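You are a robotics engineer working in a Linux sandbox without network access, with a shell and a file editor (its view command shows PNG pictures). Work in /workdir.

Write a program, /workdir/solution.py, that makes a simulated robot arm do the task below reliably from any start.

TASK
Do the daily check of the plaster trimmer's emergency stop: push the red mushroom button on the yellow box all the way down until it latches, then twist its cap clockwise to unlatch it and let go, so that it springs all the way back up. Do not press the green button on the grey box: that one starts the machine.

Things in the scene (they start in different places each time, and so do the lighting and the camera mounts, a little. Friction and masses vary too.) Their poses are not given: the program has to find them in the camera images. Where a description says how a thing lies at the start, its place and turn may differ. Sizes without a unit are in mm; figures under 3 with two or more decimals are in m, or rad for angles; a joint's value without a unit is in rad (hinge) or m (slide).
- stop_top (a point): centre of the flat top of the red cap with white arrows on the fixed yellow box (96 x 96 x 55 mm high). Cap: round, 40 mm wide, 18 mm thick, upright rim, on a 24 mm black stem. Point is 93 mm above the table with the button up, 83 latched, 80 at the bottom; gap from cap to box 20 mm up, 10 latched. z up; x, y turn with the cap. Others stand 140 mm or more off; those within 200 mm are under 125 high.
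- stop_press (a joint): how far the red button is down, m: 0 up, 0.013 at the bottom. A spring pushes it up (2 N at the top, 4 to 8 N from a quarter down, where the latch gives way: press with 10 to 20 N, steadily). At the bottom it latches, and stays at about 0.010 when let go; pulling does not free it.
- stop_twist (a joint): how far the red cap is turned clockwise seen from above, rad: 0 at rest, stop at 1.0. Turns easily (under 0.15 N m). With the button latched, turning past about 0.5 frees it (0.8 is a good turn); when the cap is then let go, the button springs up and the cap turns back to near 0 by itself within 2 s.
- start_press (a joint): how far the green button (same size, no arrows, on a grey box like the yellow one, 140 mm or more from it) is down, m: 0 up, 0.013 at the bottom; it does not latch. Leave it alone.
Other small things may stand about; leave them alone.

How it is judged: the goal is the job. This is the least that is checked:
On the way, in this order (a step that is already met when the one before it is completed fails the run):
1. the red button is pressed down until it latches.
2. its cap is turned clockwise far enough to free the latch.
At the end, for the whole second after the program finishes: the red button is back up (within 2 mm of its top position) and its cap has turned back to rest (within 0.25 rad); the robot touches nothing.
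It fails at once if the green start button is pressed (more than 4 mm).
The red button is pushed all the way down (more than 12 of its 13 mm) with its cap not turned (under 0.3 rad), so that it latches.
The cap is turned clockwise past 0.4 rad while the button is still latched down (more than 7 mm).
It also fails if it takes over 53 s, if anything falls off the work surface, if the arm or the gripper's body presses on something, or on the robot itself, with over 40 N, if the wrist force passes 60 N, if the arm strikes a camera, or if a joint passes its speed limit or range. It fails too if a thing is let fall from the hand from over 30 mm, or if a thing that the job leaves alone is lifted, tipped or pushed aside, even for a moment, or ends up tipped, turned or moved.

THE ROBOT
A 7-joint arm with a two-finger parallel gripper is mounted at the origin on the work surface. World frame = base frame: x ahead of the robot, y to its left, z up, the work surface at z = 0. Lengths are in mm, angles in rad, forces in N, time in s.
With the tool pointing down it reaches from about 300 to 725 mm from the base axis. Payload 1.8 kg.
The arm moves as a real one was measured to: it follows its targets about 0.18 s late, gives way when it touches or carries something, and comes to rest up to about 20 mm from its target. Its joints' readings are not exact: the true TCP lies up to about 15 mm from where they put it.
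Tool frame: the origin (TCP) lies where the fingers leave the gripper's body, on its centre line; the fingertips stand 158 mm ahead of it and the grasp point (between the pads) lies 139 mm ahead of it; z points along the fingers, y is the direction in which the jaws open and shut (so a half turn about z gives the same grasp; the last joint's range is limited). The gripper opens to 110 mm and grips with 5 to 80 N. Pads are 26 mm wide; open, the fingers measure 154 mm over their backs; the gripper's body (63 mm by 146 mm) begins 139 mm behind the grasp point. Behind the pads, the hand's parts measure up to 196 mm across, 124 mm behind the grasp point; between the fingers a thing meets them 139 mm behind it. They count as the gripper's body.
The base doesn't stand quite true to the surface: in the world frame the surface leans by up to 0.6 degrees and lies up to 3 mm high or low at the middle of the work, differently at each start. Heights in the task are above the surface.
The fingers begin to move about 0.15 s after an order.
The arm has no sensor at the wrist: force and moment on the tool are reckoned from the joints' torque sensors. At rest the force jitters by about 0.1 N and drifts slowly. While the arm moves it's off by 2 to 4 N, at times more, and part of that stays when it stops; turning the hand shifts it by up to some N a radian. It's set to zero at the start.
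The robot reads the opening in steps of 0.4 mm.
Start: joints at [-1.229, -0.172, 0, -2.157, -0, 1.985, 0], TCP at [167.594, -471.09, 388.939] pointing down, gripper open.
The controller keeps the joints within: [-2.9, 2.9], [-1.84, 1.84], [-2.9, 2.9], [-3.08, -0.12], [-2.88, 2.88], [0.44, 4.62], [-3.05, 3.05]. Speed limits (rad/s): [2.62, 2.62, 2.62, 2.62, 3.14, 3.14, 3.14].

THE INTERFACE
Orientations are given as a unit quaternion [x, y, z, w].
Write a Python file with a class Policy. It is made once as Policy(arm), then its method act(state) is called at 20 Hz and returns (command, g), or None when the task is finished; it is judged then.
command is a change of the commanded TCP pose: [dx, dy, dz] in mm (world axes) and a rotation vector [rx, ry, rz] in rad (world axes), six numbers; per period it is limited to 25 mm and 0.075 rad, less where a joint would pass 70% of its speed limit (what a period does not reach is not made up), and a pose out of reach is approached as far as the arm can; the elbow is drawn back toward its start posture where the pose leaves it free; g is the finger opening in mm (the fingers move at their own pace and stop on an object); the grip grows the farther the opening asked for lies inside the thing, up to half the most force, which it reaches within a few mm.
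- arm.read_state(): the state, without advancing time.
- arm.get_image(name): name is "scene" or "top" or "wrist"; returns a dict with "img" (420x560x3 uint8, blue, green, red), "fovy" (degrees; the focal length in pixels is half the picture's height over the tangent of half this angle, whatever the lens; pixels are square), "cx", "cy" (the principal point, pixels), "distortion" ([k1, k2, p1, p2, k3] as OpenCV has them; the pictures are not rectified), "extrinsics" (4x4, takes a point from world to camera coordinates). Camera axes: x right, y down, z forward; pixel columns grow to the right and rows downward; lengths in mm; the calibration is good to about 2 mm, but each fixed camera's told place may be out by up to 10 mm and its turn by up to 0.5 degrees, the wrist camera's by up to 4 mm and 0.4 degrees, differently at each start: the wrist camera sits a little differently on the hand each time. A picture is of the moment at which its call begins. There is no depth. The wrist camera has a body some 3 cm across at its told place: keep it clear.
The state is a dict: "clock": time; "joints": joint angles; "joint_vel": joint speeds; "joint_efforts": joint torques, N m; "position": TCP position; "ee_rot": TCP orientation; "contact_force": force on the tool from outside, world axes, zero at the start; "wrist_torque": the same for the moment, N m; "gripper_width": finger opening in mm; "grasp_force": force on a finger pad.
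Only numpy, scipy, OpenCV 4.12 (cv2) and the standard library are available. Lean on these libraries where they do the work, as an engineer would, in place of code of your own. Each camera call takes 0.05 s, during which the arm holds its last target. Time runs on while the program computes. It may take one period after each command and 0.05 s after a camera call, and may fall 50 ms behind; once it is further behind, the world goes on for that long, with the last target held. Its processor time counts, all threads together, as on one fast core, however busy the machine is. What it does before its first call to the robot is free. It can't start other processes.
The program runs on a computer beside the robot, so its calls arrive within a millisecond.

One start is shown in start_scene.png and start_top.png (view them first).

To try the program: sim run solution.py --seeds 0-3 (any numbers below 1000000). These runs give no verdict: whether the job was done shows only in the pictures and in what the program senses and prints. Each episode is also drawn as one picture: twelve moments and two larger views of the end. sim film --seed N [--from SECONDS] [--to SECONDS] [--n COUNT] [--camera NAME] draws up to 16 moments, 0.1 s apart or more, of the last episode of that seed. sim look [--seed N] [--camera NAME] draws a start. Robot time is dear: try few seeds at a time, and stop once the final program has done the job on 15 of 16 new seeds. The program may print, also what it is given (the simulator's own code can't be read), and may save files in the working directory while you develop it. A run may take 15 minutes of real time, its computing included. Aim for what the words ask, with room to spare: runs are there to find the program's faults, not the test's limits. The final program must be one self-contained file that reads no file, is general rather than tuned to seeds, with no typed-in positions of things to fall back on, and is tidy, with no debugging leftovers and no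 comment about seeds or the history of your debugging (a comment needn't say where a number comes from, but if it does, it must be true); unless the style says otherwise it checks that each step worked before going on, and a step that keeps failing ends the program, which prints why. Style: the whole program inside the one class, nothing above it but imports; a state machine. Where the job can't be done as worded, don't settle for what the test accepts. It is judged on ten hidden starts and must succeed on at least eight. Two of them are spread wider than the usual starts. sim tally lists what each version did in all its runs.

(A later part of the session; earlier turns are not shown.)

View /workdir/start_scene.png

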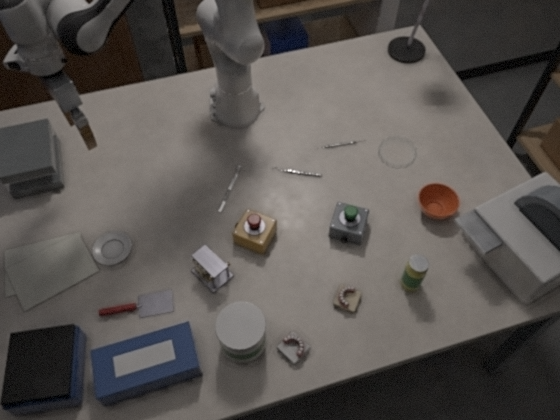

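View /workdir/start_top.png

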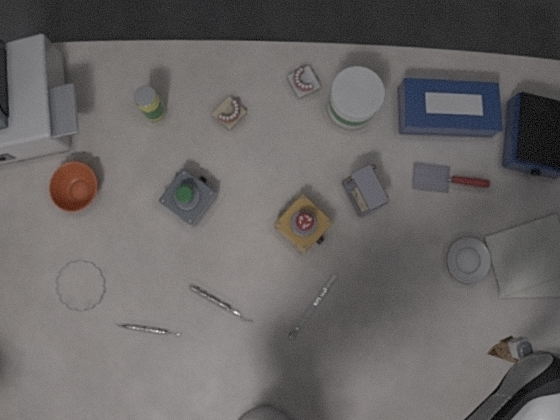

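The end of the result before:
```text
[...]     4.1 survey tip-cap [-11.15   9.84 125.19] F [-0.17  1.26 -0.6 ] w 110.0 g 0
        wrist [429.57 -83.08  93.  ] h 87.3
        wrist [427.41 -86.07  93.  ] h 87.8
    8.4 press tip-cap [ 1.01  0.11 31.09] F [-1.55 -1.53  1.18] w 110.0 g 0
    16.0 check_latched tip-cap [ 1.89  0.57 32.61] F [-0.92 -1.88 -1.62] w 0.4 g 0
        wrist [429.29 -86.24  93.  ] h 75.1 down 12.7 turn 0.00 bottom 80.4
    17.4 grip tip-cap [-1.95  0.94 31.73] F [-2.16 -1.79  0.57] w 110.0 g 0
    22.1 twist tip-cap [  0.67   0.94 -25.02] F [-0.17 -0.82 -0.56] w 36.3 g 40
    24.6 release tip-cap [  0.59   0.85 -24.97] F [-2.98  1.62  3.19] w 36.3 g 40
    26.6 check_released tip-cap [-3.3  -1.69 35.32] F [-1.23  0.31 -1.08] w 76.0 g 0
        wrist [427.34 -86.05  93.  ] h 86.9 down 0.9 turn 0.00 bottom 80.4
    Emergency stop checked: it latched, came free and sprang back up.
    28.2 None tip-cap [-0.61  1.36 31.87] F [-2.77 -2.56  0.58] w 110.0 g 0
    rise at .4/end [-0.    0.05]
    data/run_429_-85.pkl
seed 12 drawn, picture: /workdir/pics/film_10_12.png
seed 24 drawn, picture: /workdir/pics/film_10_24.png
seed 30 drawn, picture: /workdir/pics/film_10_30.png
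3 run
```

```bash
cd /workdir; sim run solution.py --seeds 500-507
```

```text
seed 500: ran (31.51 s, 0.06 s of it while the program computed)
  peaks (forces smoothed over 0.04 s; joint_speed as a share of its limit): {'wrist_N': 14.1, 'joint_speed': 0.45}
  printed:
    Emergency stop checked: it latched, came free and sprang back up.
seed 501: ran (31.01 s, 0.06 s of it while the program computed)
  peaks (forces smoothed over 0.04 s; joint_speed as a share of its limit): {'wrist_N': 16.27, 'joint_speed': 0.44}
  printed:
    Emergency stop checked: it latched, came free and sprang back up.
seed 502: ran (28.6 s, 0.05 s of it while the program computed)
  peaks (forces smoothed over 0.04 s; joint_speed as a share of its limit): {'wrist_N': 14.12, 'joint_speed': 0.43}
  printed:
    Emergency stop checked: it latched, came free and sprang back up.
seed 503: ran (31.06 s, 0.06 s of it while the program computed)
  peaks (forces smoothed over 0.04 s; joint_speed as a share of its limit): {'wrist_N': 14.27, 'joint_speed': 0.44}
  printed:
    Emergency stop checked: it latched, came free and sprang back up.
seed 504: ran (30.8 s)
  peaks (forces smoothed over 0.04 s; joint_speed as a share of its limit): {'wrist_N': 15.91, 'joint_speed': 0.45}
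  printed:
    Emergency stop checked: it latched, came free and sprang back up.
seed 505: ran (28.8 s, 0.05 s of it while the program computed)
  peaks (forces smoothed over 0.04 s; joint_speed as a share of its limit): {'wrist_N': 15.18, 'joint_speed': 0.44}
  printed:
    Emergency stop checked: it latched, came free and sprang back up.
seed 506: ran (31.15 s, 0.05 s of it while the program computed)
  peaks (forces smoothed over 0.04 s; joint_speed as a share of its limit): {'wrist_N': 15.35, 'joint_speed': 0.46}
  printed:
    Emergency stop checked: it latched, came free and sprang back up.
seed 507: ran (31.0 s, 0.05 s of it while the program computed)
  peaks (forces smoothed over 0.04 s; joint_speed as a share of its limit): {'wrist_N': 16.94, 'joint_speed': 0.45}
  printed:
    Emergency stop checked: it latched, came free and sprang back up.
seed 500 drawn, picture: /workdir/pics/film_18_500.png
seed 501 drawn, picture: /workdir/pics/film_18_501.png
seed 502 drawn, picture: /workdir/pics/film_18_502.png
seed 503 drawn, picture: /workdir/pics/film_18_503.png
seed 504 drawn, picture: /workdir/pics/film_18_504.png
seed 505 drawn, picture: /workdir/pics/film_18_505.png
seed 506 drawn, picture: /workdir/pics/film_18_506.png
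seed 507 drawn, picture: /workdir/pics/film_18_507.png
8 run
```

```bash
cd /workdir; sim run solution.py --seeds 508-515 | grep -v drawn; python3 - <<'E'
import cv2,glob,numpy as np
I=[cv2.imread(glob.glob(f'pics/film_*_{s}.png')[0]) for s in range(500,516)]
T=[np.hstack([i[:225,:300],i[450:675,900:],cv2.resize(i[675:,:600],(300,225))]) for i in I]
for k in (0,1): cv2.imwrite(f'pics/m{k}.png',np.vstack([np.hstack(T[j:j+2]) for j in range(8*k,8*k+8,2)]))
E
sim tally; cat solution.py
```

View /workdir/pics/m0.png

View /workdir/pics/m1.png

```text
seed 508: ran (30.1 s, 0.05 s of it while the program computed)
  peaks (forces smoothed over 0.04 s; joint_speed as a share of its limit): {'wrist_N': 12.92, 'joint_speed': 0.45}
  printed:
    Emergency stop checked: it latched, came free and sprang back up.
seed 509: ran (30.95 s, 0.05 s of it while the program computed)
  peaks (forces smoothed over 0.04 s; joint_speed as a share of its limit): {'wrist_N': 17.03, 'joint_speed': 0.43}
  printed:
    Emergency stop checked: it latched, came free and sprang back up.
seed 510: ran (32.05 s, 0.05 s of it while the program computed)
  peaks (forces smoothed over 0.04 s; joint_speed as a share of its limit): {'wrist_N': 15.9, 'joint_speed': 0.45}
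  printed:
    Emergency stop checked: it latched, came free and sprang back up.
seed 511: ran (30.15 s, 0.05 s of it while the program computed)
  peaks (forces smoothed over 0.04 s; joint_speed as a share of its limit): {'wrist_N': 16.6, 'joint_speed': 0.45}
  printed:
    Emergency stop checked: it latched, came free and sprang back up.
seed 512: ran (30.56 s, 0.06 s of it while the program computed)
  peaks (forces smoothed over 0.04 s; joint_speed as a share of its limit): {'wrist_N': 16.14, 'joint_speed': 0.44}
  printed:
    Emergency stop checked: it latched, came free and sprang back up.
seed 513: ran (32.06 s, 0.06 s of it while the program computed)
  peaks (forces smoothed over 0.04 s; joint_speed as a share of its limit): {'wrist_N': 16.92, 'joint_speed': 0.43}
  printed:
    Emergency stop checked: it latched, came free and sprang back up.
seed 514: ran (30.47 s, 0.07 s of it while the program computed)
  peaks (forces smoothed over 0.04 s; joint_speed as a share of its limit): {'wrist_N': 16.56, 'joint_speed': 0.45}
  printed:
    Emergency stop checked: it latched, came free and sprang back up.
seed 515: ran (30.01 s, 0.06 s of it while the program computed)
  peaks (forces smoothed over 0.04 s; joint_speed as a share of its limit): {'wrist_N': 16.87, 'joint_speed': 0.44}
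  printed:
    Emergency stop checked: it latched, came free and sprang back up.
8 run
version 1, probe.py: 1 runs, on seeds 0; peak wrist force 0 N, highest fall 0 mm, largest shift of a thing to be left alone 0 mm
version 2, probe2.py: 1 runs, on seeds 0; peak wrist force 1 N, highest fall 0 mm, largest shift of a thing to be left alone 0 mm
version 3, dbg.py: 2 runs, on seeds 0-1; peak wrist force 17 N, highest fall 0 mm, largest shift of a thing to be left alone 0 mm
version 4, dbg.py: 3 runs, on seeds 1-3; peak wrist force 16 N, highest fall 0 mm, largest shift of a thing to be left alone 0 mm
version 5, dbg.py: 3 runs, on seeds 12,24,30; peak wrist force 17 N, highest fall 0 mm, largest shift of a thing to be left alone 0 mm
version 6, solution.py as it stands: 16 runs, on seeds 500-515; peak wrist force 17 N, highest fall 0 mm, largest shift of a thing to be left alone 0 mm
from collections import Counter, deque
from types import SimpleNamespace

import cv2
import numpy as np
from scipy.spatial.transform import Rotation


class Policy:
    """Emergency stop check: press the red button until it latches, then twist it free.

    State machine:
        find -> approach -> survey -> press -> check_latched -> grip -> twist
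             -> release -> check_released -> done
    A state is a generator: it yields one command per period and returns the next
    state. A failed check goes through retry(), which ends in give_up.
    Units are mm, rad, N and s. "Tip" is the point midway between the fingertips.
    """

    DT = 0.05
    UP = np.array([0.0, 0.0, 1.0])
    MAX_TRIES = 3
    DEADLINE = 49.0

    # The button.
    BOX_TOP = 55.0
    CAP_TOP = 93.0
    CAP_WIDTH = 40.0
    CAP_THICKNESS = 18.0
    FULL_TRAVEL = 13.0
    LATCHED_TRAVEL = 10.0

    # The arm.
    FINGER = np.array([0.0, 0.0, 158.0])
    OPEN = 110.0
    LAG_PERIODS = 4
    SERVO_GAIN = 0.12
    SPEED = 220.0
    ACCELERATION = 200.0
    TURN_SPEED = 0.9

    # The job.
    TRAVEL_CLEARANCE = 125.0
    VIEW_CLEARANCE = 32.0
    HEIGHT_DOUBT = 22.0
    PRESS_FORCE = 16.0
    PRESS_SPEED = 16.0
    GRIP_DEPTH = 15.0
    STRADDLE_OPENING = 76.0
    GRIP_OPENING = 35.0
    TWIST = 0.8
    LEAN = 6.0

    def __init__(self, arm):
        self.arm = arm
        self.sense(arm.read_state())
        self.opening = self.OPEN
        self.path = deque(maxlen=self.LAG_PERIODS)  # recent (tip, rotation) references
        self.restart_path()
        self.failures = Counter()
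        self.cap = None       # centre of the cap's top, button up
        self.yaw = None       # the hand's turn for pressing, gripping and checking
        self.at_rest = None   # wrist sighting of the untouched cap
        self.bottom = None    # tip height with the button fully down
        self.enter(self.find)

    def act(self, state):
        self.sense(state)
        if state["clock"] > self.DEADLINE and self.state != self.give_up:
            print(f"Giving up: out of time in state '{self.state.__name__}'.")
            self.enter(self.give_up)
        while self.state is not None:
            try:
                return next(self.commands), self.opening
            except StopIteration as finished:
                self.enter(finished.value)
        return None

    def enter(self, state):
        self.state = state
        self.commands = state() if state else None

    def retry(self, state, reason):
        """Count a failure of the current state and choose where to go next."""
        name = self.state.__name__
        self.failures[name] += 1
        if self.failures[name] >= self.MAX_TRIES:
            print(f"Giving up: '{name}' failed {self.MAX_TRIES} times: {reason}.")
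            return self.give_up
        print(f"Retrying after '{name}': {reason}.")
        return state

    # ---- States ----

    def find(self):
        """Locate the button roughly with a fixed camera."""
        cameras = ("scene", "top") if self.failures["approach"] % 2 else ("top", "scene")
        for camera in cameras:
            seen = self.sight(camera, self.CAP_TOP)
            if seen:
                self.cap = seen.top
                self.yaw = np.arctan2(self.cap[1], self.cap[0]) + self.TWIST / 2
                return self.approach
        yield from self.wait(0.3)
        return self.retry(self.find, "no red cap on a yellow box in view")

    def approach(self):
        """Go high above the button and pick it up in the wrist camera."""
        yield from self.move(self.cap + self.TRAVEL_CLEARANCE * self.UP, self.yaw - np.pi / 2)
        yield from self.wait(0.3)
        seen = self.sight("wrist", self.cap[2])
        if not seen:
            return self.retry(self.find, "the wrist camera does not see the cap")
        self.cap = seen.top
        return self.survey

    def survey(self):
        """Locate the cap's axis from two views a quarter turn apart.

        The camera's mounting error turns with the hand and the cap does not,
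        so the two can be solved for together.
        """
        rows, places = [], []
        for yaw in (self.yaw - np.pi / 2, self.yaw):
            seen = yield from self.inspect(yaw)
            if not seen:
                return self.retry(self.approach, "the cap is lost from the close view")
            rows.append(np.hstack([np.eye(2), self.rotation.as_matrix()[:2, :2]]))
            places.append(seen.top[:2])
        axis, error = np.split(np.linalg.solve(np.vstack(rows), np.hstack(places)), 2)
        if np.linalg.norm(error) > 15.0:
            return self.retry(self.approach, "the two close views disagree")
        self.cap = np.append(axis, self.cap[2])
        self.at_rest = seen
        return self.press

    def press(self):
        """Push the cap's centre with shut fingers until it bears the full force at rest."""
        self.opening = 0.0
        yield from self.move(self.cap + self.VIEW_CLEARANCE * self.UP, self.yaw)
        if not (yield from self.settle()):
            return self.retry(self.press, "the fingers do not line up with the cap")
        yield from self.wait_for_fingers()

        unloaded, commanded = self.force[2], self.tip[2]
        lowest = self.CAP_TOP - self.FULL_TRAVEL - self.HEIGHT_DOUBT
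        loaded_heights = deque(maxlen=self.periods(0.5))
        self.bottom = None
        for _ in range(self.periods(10.0)):
            missing = self.PRESS_FORCE - (self.force[2] - unloaded)
            if missing < 2.0:
                loaded_heights.append(self.tip[2])
            else:
                loaded_heights.clear()
            if self.steady(loaded_heights, 0.3):
                self.bottom = self.tip[2]
                break
            if self.tip[2] < lowest:
                break
            # Position feedback sideways, force feedback downward.
            self.path.extend([(np.append(self.cap[:2], self.tip[2]),
                               self.pointing_down(self.yaw))] * self.LAG_PERIODS)
            command = self.correction()
            command[2] = -self.PRESS_SPEED * self.DT * np.clip(missing / 6.0, -1.0, 1.0)
            commanded += command[2]
            yield command

        # The arm gave way like a spring: take back the surplus before moving on.
        surplus = self.tip[2] - commanded
        yield from self.glide(np.r_[surplus * self.UP, np.zeros(3)], 0.8)
        self.restart_path()
        yield from self.move(self.cap + self.VIEW_CLEARANCE * self.UP, self.yaw)
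        if self.bottom is None:
            return self.retry(self.press, "the button's bottom stop was not felt")
        return self.check_latched

    def check_latched(self):
        """See that the button stays down with nothing touching it."""
        seen = yield from self.inspect(self.yaw)
        if not seen:
            return self.retry(self.check_latched, "the cap is not in view")
        if self.depression(seen) < self.LATCHED_TRAVEL / 2:
            return self.retry(self.press, "the button did not stay down")
        return self.grip

    def grip(self):
        """Take the latched cap by its rim."""
        self.opening = self.STRADDLE_OPENING
        latched_top = self.bottom + self.FULL_TRAVEL - self.LATCHED_TRAVEL
        place = np.append(self.cap[:2], latched_top - self.GRIP_DEPTH)
        yield from self.move(place, self.yaw)
        if not (yield from self.settle()):
            yield from self.back_off()
            return self.retry(self.grip, "the fingers do not get round the cap")
        self.opening = self.GRIP_OPENING
        yield from self.wait_for_fingers()
        if self.width > self.CAP_WIDTH + 2.0 or self.grip_force < 12.0:
            reason = f"bad grip, {self.width:.0f} mm wide at {self.grip_force:.0f} N"
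            yield from self.back_off()
            return self.retry(self.grip, reason)
        return self.twist

    def twist(self):
        """Turn the cap clockwise, leaning on it lightly so the spring cannot lift the hand."""
        yield from self.glide(np.r_[-self.LEAN * self.UP, np.zeros(3)], 0.3)
        before = self.rotation
        yield from self.glide(np.r_[np.zeros(3), -self.TWIST * self.UP], 1.6)
        yield from self.wait(0.5)
        turned = -(self.rotation * before.inv()).as_rotvec()[2]
        if turned < self.TWIST - 0.2:
            yield from self.back_off()
            return self.retry(self.check_released, f"the hand turned only {turned:.2f} rad")
        return self.release

    def release(self):
        """Let go of the cap and get clear of it."""
        yield from self.back_off()
        return self.check_released

    def check_released(self):
        """See that the button is back up and its arrows are back where they were."""
        seen = yield from self.inspect(self.yaw)
        if not seen:
            return self.retry(self.check_released, "the cap is not in view")
        down, turn = self.depression(seen), self.cap_turn(seen)
        if down > self.LATCHED_TRAVEL / 2:
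            return self.retry(self.grip, "the button is still latched")
        if down > 2.0 or abs(turn) > 0.2:
            yield from self.wait(1.0)
            return self.retry(self.check_released,
                              f"the cap rests {down:.1f} mm down, turned {turn:.2f} rad")
        print("Emergency stop checked: it latched, came free and sprang back up.")
        return None

    def give_up(self):
        """Get clear of the button and end the program."""
        yield from self.back_off()
        return None

    # ---- Motion ----

    def sense(self, state):
        self.rotation = Rotation.from_quat(state["ee_rot"])
        self.tip = state["position"] + self.rotation.apply(self.FINGER)
        self.force = np.asarray(state["contact_force"])
        self.width = state["gripper_width"]
        self.grip_force = state["grasp_force"]

    def periods(self, seconds):
        return max(1, round(seconds / self.DT))

    def ease(self, seconds):
        """Smooth progress up to 1, one value per period."""
        t = np.linspace(0.0, 1.0, self.periods(seconds) + 1)[1:]
        return t * t * (3 - 2 * t)

    @staticmethod
    def steady(window, spread):
        return len(window) == window.maxlen and np.ptp(window) < spread

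    @staticmethod
    def pointing_down(yaw):
        return Rotation.from_euler("xz", [np.pi, yaw])

    def hand_yaw(self):
        x, y, _ = self.rotation.apply([1.0, 0.0, 0.0])
        return np.arctan2(y, x)

    def restart_path(self):
        self.path.extend([(self.tip, self.rotation)] * self.LAG_PERIODS)

    def tip_command(self, shift, turn):
        """The TCP command that shifts the tip and turns the hand about it."""
        return np.r_[shift - np.cross(turn, self.rotation.apply(self.FINGER)), turn]

    def correction(self):
        """Integral feedback against sag and joint friction, allowing for the arm's lag."""
        tip, rotation = self.path[0]
        shift = np.clip(tip - self.tip, -8.0, 8.0)
        turn = np.clip((rotation * self.rotation.inv()).as_rotvec(), -0.03, 0.03)
        return self.SERVO_GAIN * self.tip_command(shift, turn)

    def move(self, goal, yaw):
        """Take the tip to goal, pointing down, on an arc round the robot's base."""
        start, start_rotation = self.path[-1]
        turn = (self.pointing_down(yaw) * start_rotation.inv()).as_rotvec()
        distance = np.linalg.norm(goal - start)
        seconds = max(0.3, distance / self.SPEED, np.sqrt(6 * distance / self.ACCELERATION),
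                      np.linalg.norm(turn) / self.TURN_SPEED)
        first, last = (np.array([np.hypot(x, y), np.arctan2(y, x), z]) for x, y, z in (start, goal))
        for progress in self.ease(seconds):
            radius, bearing, height = first + progress * (last - first)
            tip = np.array([radius * np.cos(bearing), radius * np.sin(bearing), height])
            rotation = Rotation.from_rotvec(progress * turn) * start_rotation
            last_tip, last_rotation = self.path[-1]
            command = self.tip_command(tip - last_tip, (rotation * last_rotation.inv()).as_rotvec())
            command += self.correction()
            self.path.append((tip, rotation))
            yield command

    def settle(self, aim=1.5, seconds=2.5):
        """Servo onto the end of the last move; return whether the tip got near enough."""
        errors = deque(maxlen=self.LAG_PERIODS + 1)
        for _ in range(self.periods(seconds)):
            errors.append(np.linalg.norm(self.path[-1][0] - self.tip))
            if len(errors) == errors.maxlen and max(errors) < aim:
                break
            yield self.correction()
            self.path.append(self.path[-1])
        return errors[-1] < 3.0

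    def glide(self, change, seconds):
        """Spread a change of the commanded pose smoothly over a time, without feedback."""
        for step in np.diff(self.ease(seconds), prepend=0.0):
            yield step * change

    def wait(self, seconds):
        for _ in range(self.periods(seconds)):
            yield np.zeros(6)

    def wait_for_fingers(self):
        """Wait until the fingers reach the opening asked for or stop on something."""
        widths = deque(maxlen=self.periods(0.5))
        for _ in range(self.periods(2.5)):
            widths.append(self.width)
            if self.steady(widths, 0.5) or abs(self.width - self.opening) < 1.0:
                return
            yield np.zeros(6)

    def back_off(self):
        """Let go of the cap, if it is held, and rise straight up clear of it."""
        if self.opening == self.GRIP_OPENING:
            self.opening = self.STRADDLE_OPENING
            yield from self.wait_for_fingers()
        self.restart_path()
        height = max(self.tip[2], self.CAP_TOP + self.VIEW_CLEARANCE)
        yield from self.move(np.append(self.tip[:2], height), self.hand_yaw())
        yield from self.wait(0.2)

    def inspect(self, yaw):
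        """Hover over the cap with the hand open and still; return a sighting or None."""
        self.opening = self.OPEN
        yield from self.move(self.cap + self.VIEW_CLEARANCE * self.UP, yaw)
        yield from self.settle(aim=2.5, seconds=1.0)
        yield from self.wait_for_fingers()
        yield from self.wait(0.2)
        return self.sight("wrist", self.cap[2])

    # ---- Vision ----

    @staticmethod
    def intrinsics(view):
        focal = view["img"].shape[0] / 2 / np.tan(np.radians(view["fovy"]) / 2)
        return np.array([[focal, 0, view["cx"]], [0, focal, view["cy"]], [0, 0, 1]])

    def onto_plane(self, view, pixels, height):
        """World points where the pixels' rays meet a level plane."""
        rays = cv2.undistortPoints(np.asarray(pixels, float).reshape(-1, 1, 2),
                                   self.intrinsics(view), np.asarray(view["distortion"]))
        pose = np.linalg.inv(view["extrinsics"])
        rays = cv2.convertPointsToHomogeneous(rays)[:, 0] @ pose[:3, :3].T
        return pose[:3, 3] + rays * (height - pose[2, 3]) / rays[:, 2:]

    def sample_rings(self, view, image, centre, radii):
        """Image values on level circles round a world point: a row per radius, clockwise."""
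        angles = np.linspace(0, -2 * np.pi, 120, endpoint=False)
        circle = np.stack([np.cos(angles), np.sin(angles), np.zeros_like(angles)], axis=1)
        points = (centre + np.multiply.outer(radii, circle)).reshape(-1, 3)
        pose = np.asarray(view["extrinsics"])
        pixels, _ = cv2.projectPoints(points, cv2.Rodrigues(pose[:3, :3])[0], pose[:3, 3],
                                      self.intrinsics(view), np.asarray(view["distortion"]))
        pixels = pixels.reshape(len(radii), -1, 2).astype(np.float32)
        return cv2.remap(image.astype(np.float32), pixels, None, cv2.INTER_LINEAR)

    def sight(self, camera, top_height):
        """Find the cap-sized red patch with the most yellow box round it, or None."""
        view = self.arm.get_image(camera)
        hsv = cv2.cvtColor(cv2.GaussianBlur(view["img"], (0, 0), 1.0), cv2.COLOR_BGR2HSV)
        hue, saturation, value = cv2.split(hsv)
        red = ((hue < 8) | (hue > 165)) & (saturation > 62) & (value > 25)
        yellow = (hue > 12) & (hue < 38) & (saturation > 50)
        red = cv2.morphologyEx(red.astype(np.uint8), cv2.MORPH_CLOSE, np.ones((3, 3), np.uint8))

        best, best_share = None, 0.4
        for contour in cv2.findContours(red, cv2.RETR_EXTERNAL, cv2.CHAIN_APPROX_SIMPLE)[0]:
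            # The outline of top and rim together is centred on the cap's mid-height.
            outline = self.onto_plane(view, cv2.convexHull(contour),
                                      top_height - self.CAP_THICKNESS / 2)
            moments = cv2.moments(outline[:, None, :2].astype(np.float32))
            if not 0.6 < 2 * np.sqrt(moments["m00"] / np.pi) / self.CAP_WIDTH < 1.5:
                continue
            x, y = moments["m10"] / moments["m00"], moments["m01"] / moments["m00"]
            share = self.sample_rings(view, yellow, [x, y, self.BOX_TOP], [38.0, 43.0]).mean()
            if share > best_share:
                best, best_share = SimpleNamespace(view=view, top=np.array([x, y, top_height])), share
        return best

    def cap_height(self, seen):
        """The cap's height from how large it looks; only differences are accurate."""
        middle = seen.top - self.CAP_THICKNESS / 2 * self.UP
        radii = np.linspace(0.4, 0.65, 41) * self.CAP_WIDTH
        redness = cv2.cvtColor(seen.view["img"], cv2.COLOR_BGR2Lab)[..., 1]
        profile = self.sample_rings(seen.view, redness, middle, radii).mean(axis=1)
        peak = profile.argmax()
        edge = np.interp(-(profile[peak] + profile[-1]) / 2, -profile[peak:], radii[peak:])
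        camera_height = np.linalg.inv(seen.view["extrinsics"])[2, 3]
        return camera_height - (camera_height - middle[2]) * self.CAP_WIDTH / (2 * edge)

    def depression(self, seen):
        """How far the button is below where it was before it was touched."""
        return self.cap_height(self.at_rest) - self.cap_height(seen)

    def cap_turn(self, seen):
        """Clockwise turn of the cap from rest, found by matching its three arrows."""
        before, now = (self.sample_rings(s.view, s.view["img"][..., 1], s.top, np.arange(6.0, 16.0))
                       for s in (self.at_rest, seen))
        match = cv2.matchTemplate(np.hstack([now, now]), before, cv2.TM_CCOEFF_NORMED)
        turn = 2 * np.pi * match.argmax() / now.shape[1]
        return (turn + 0.5) % (2 * np.pi / 3) - 0.5
```

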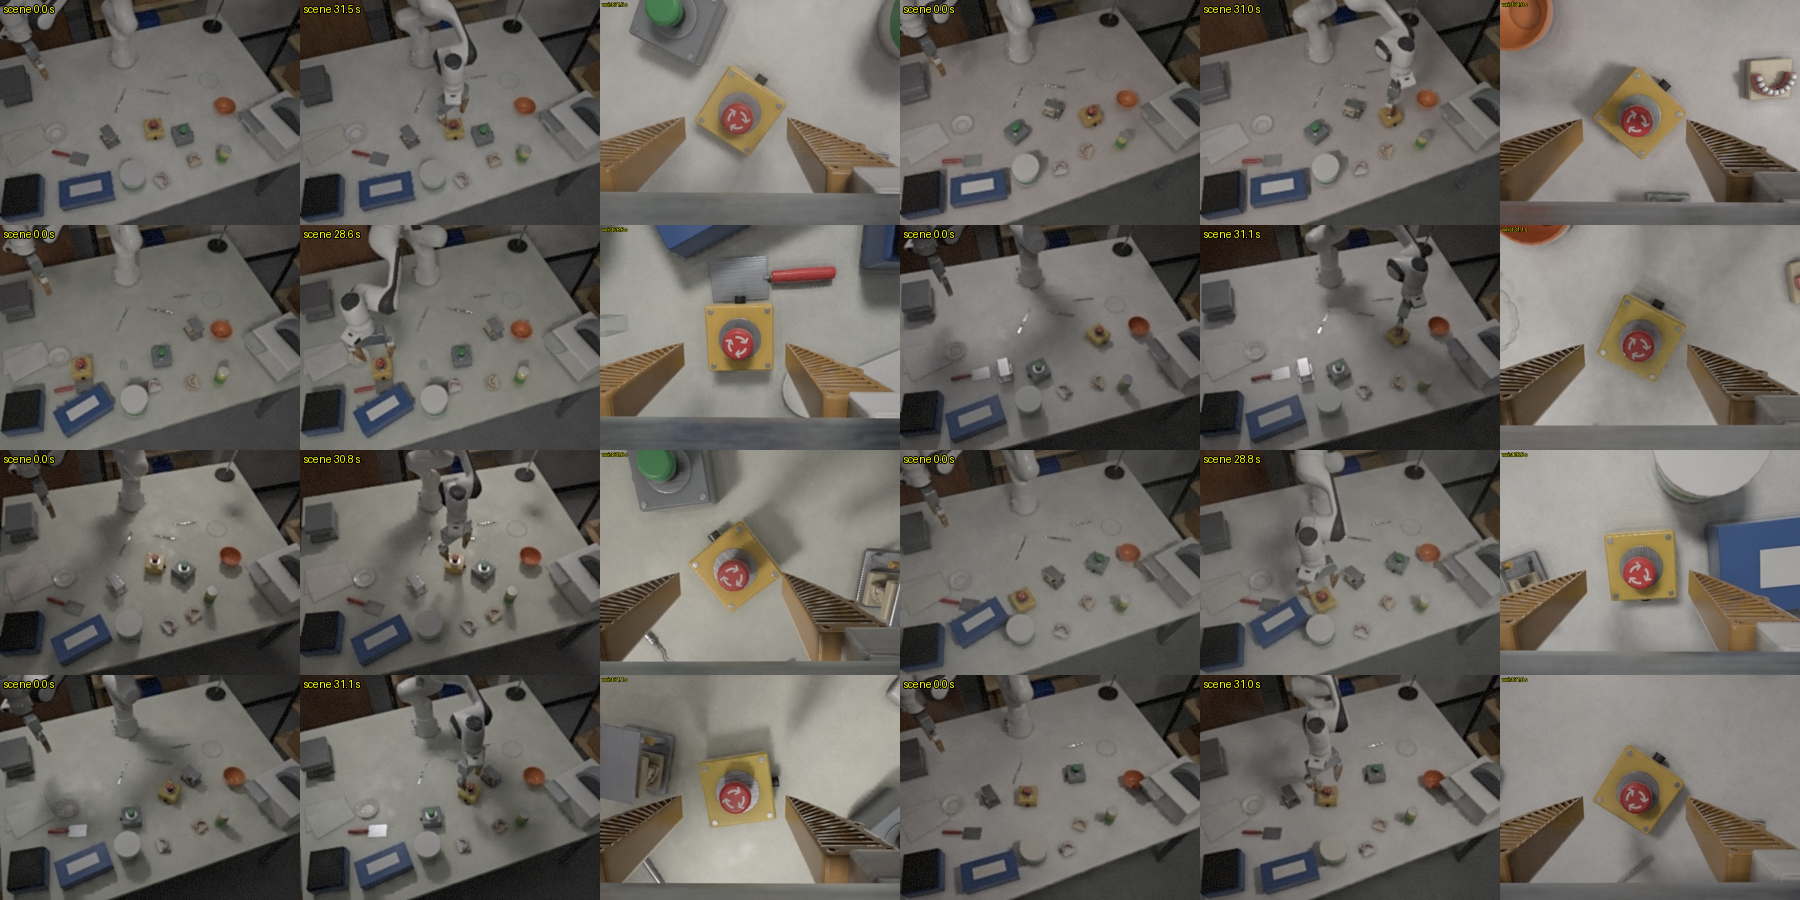

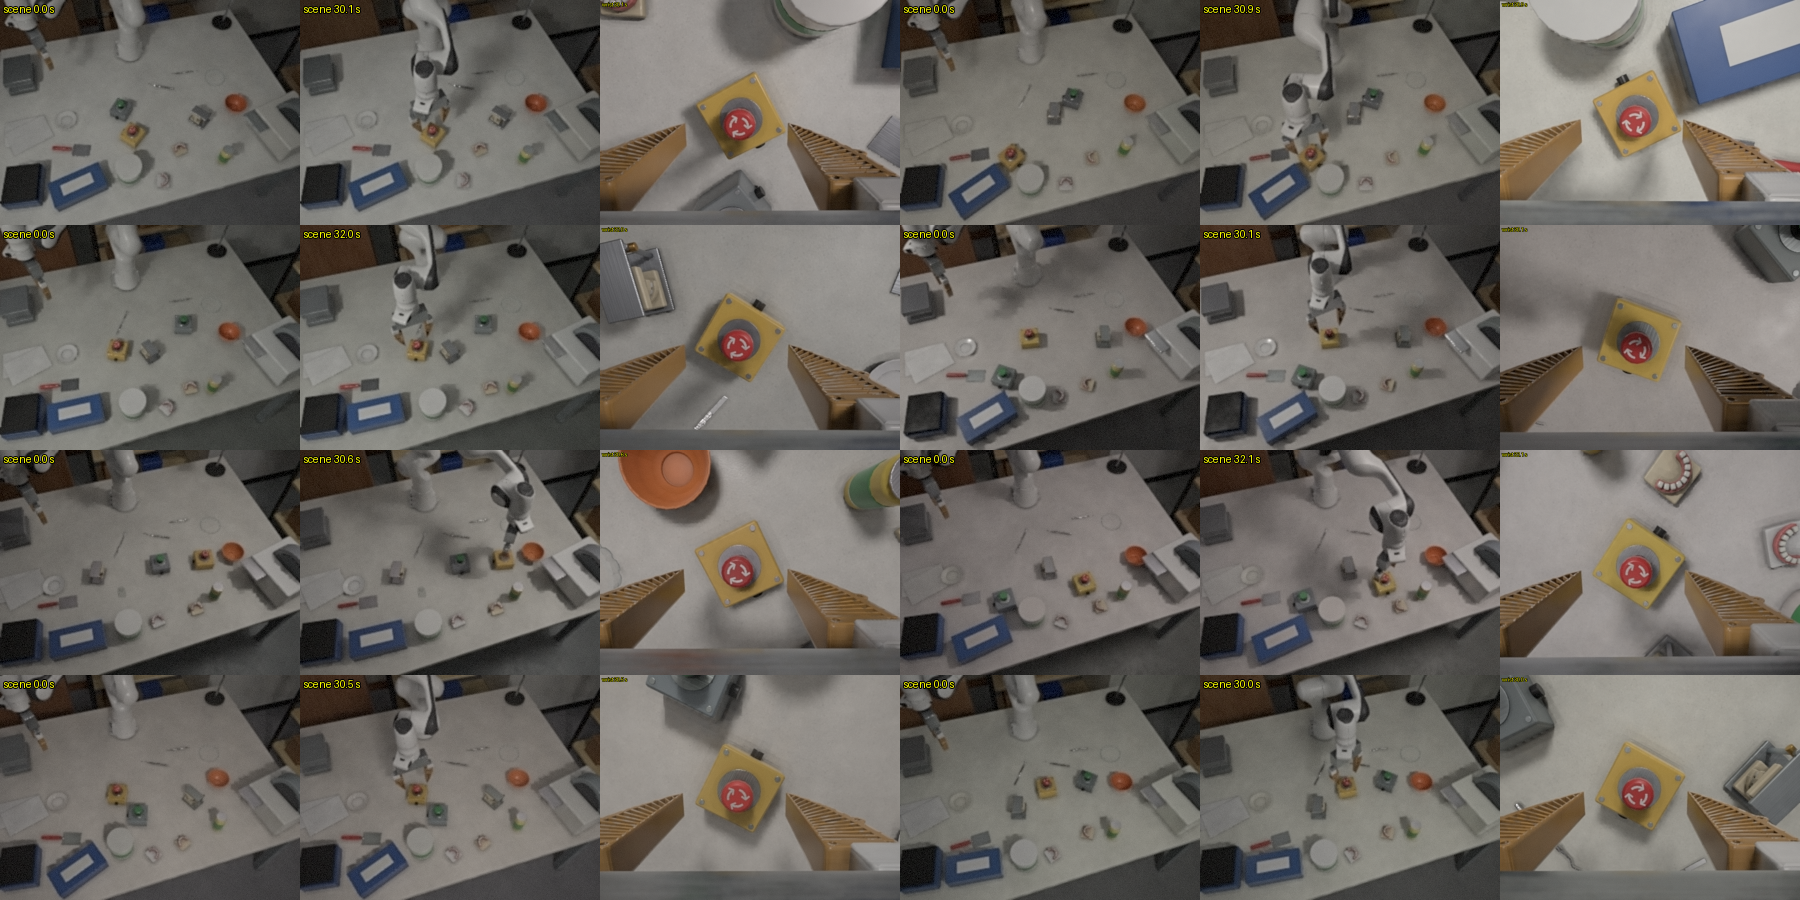

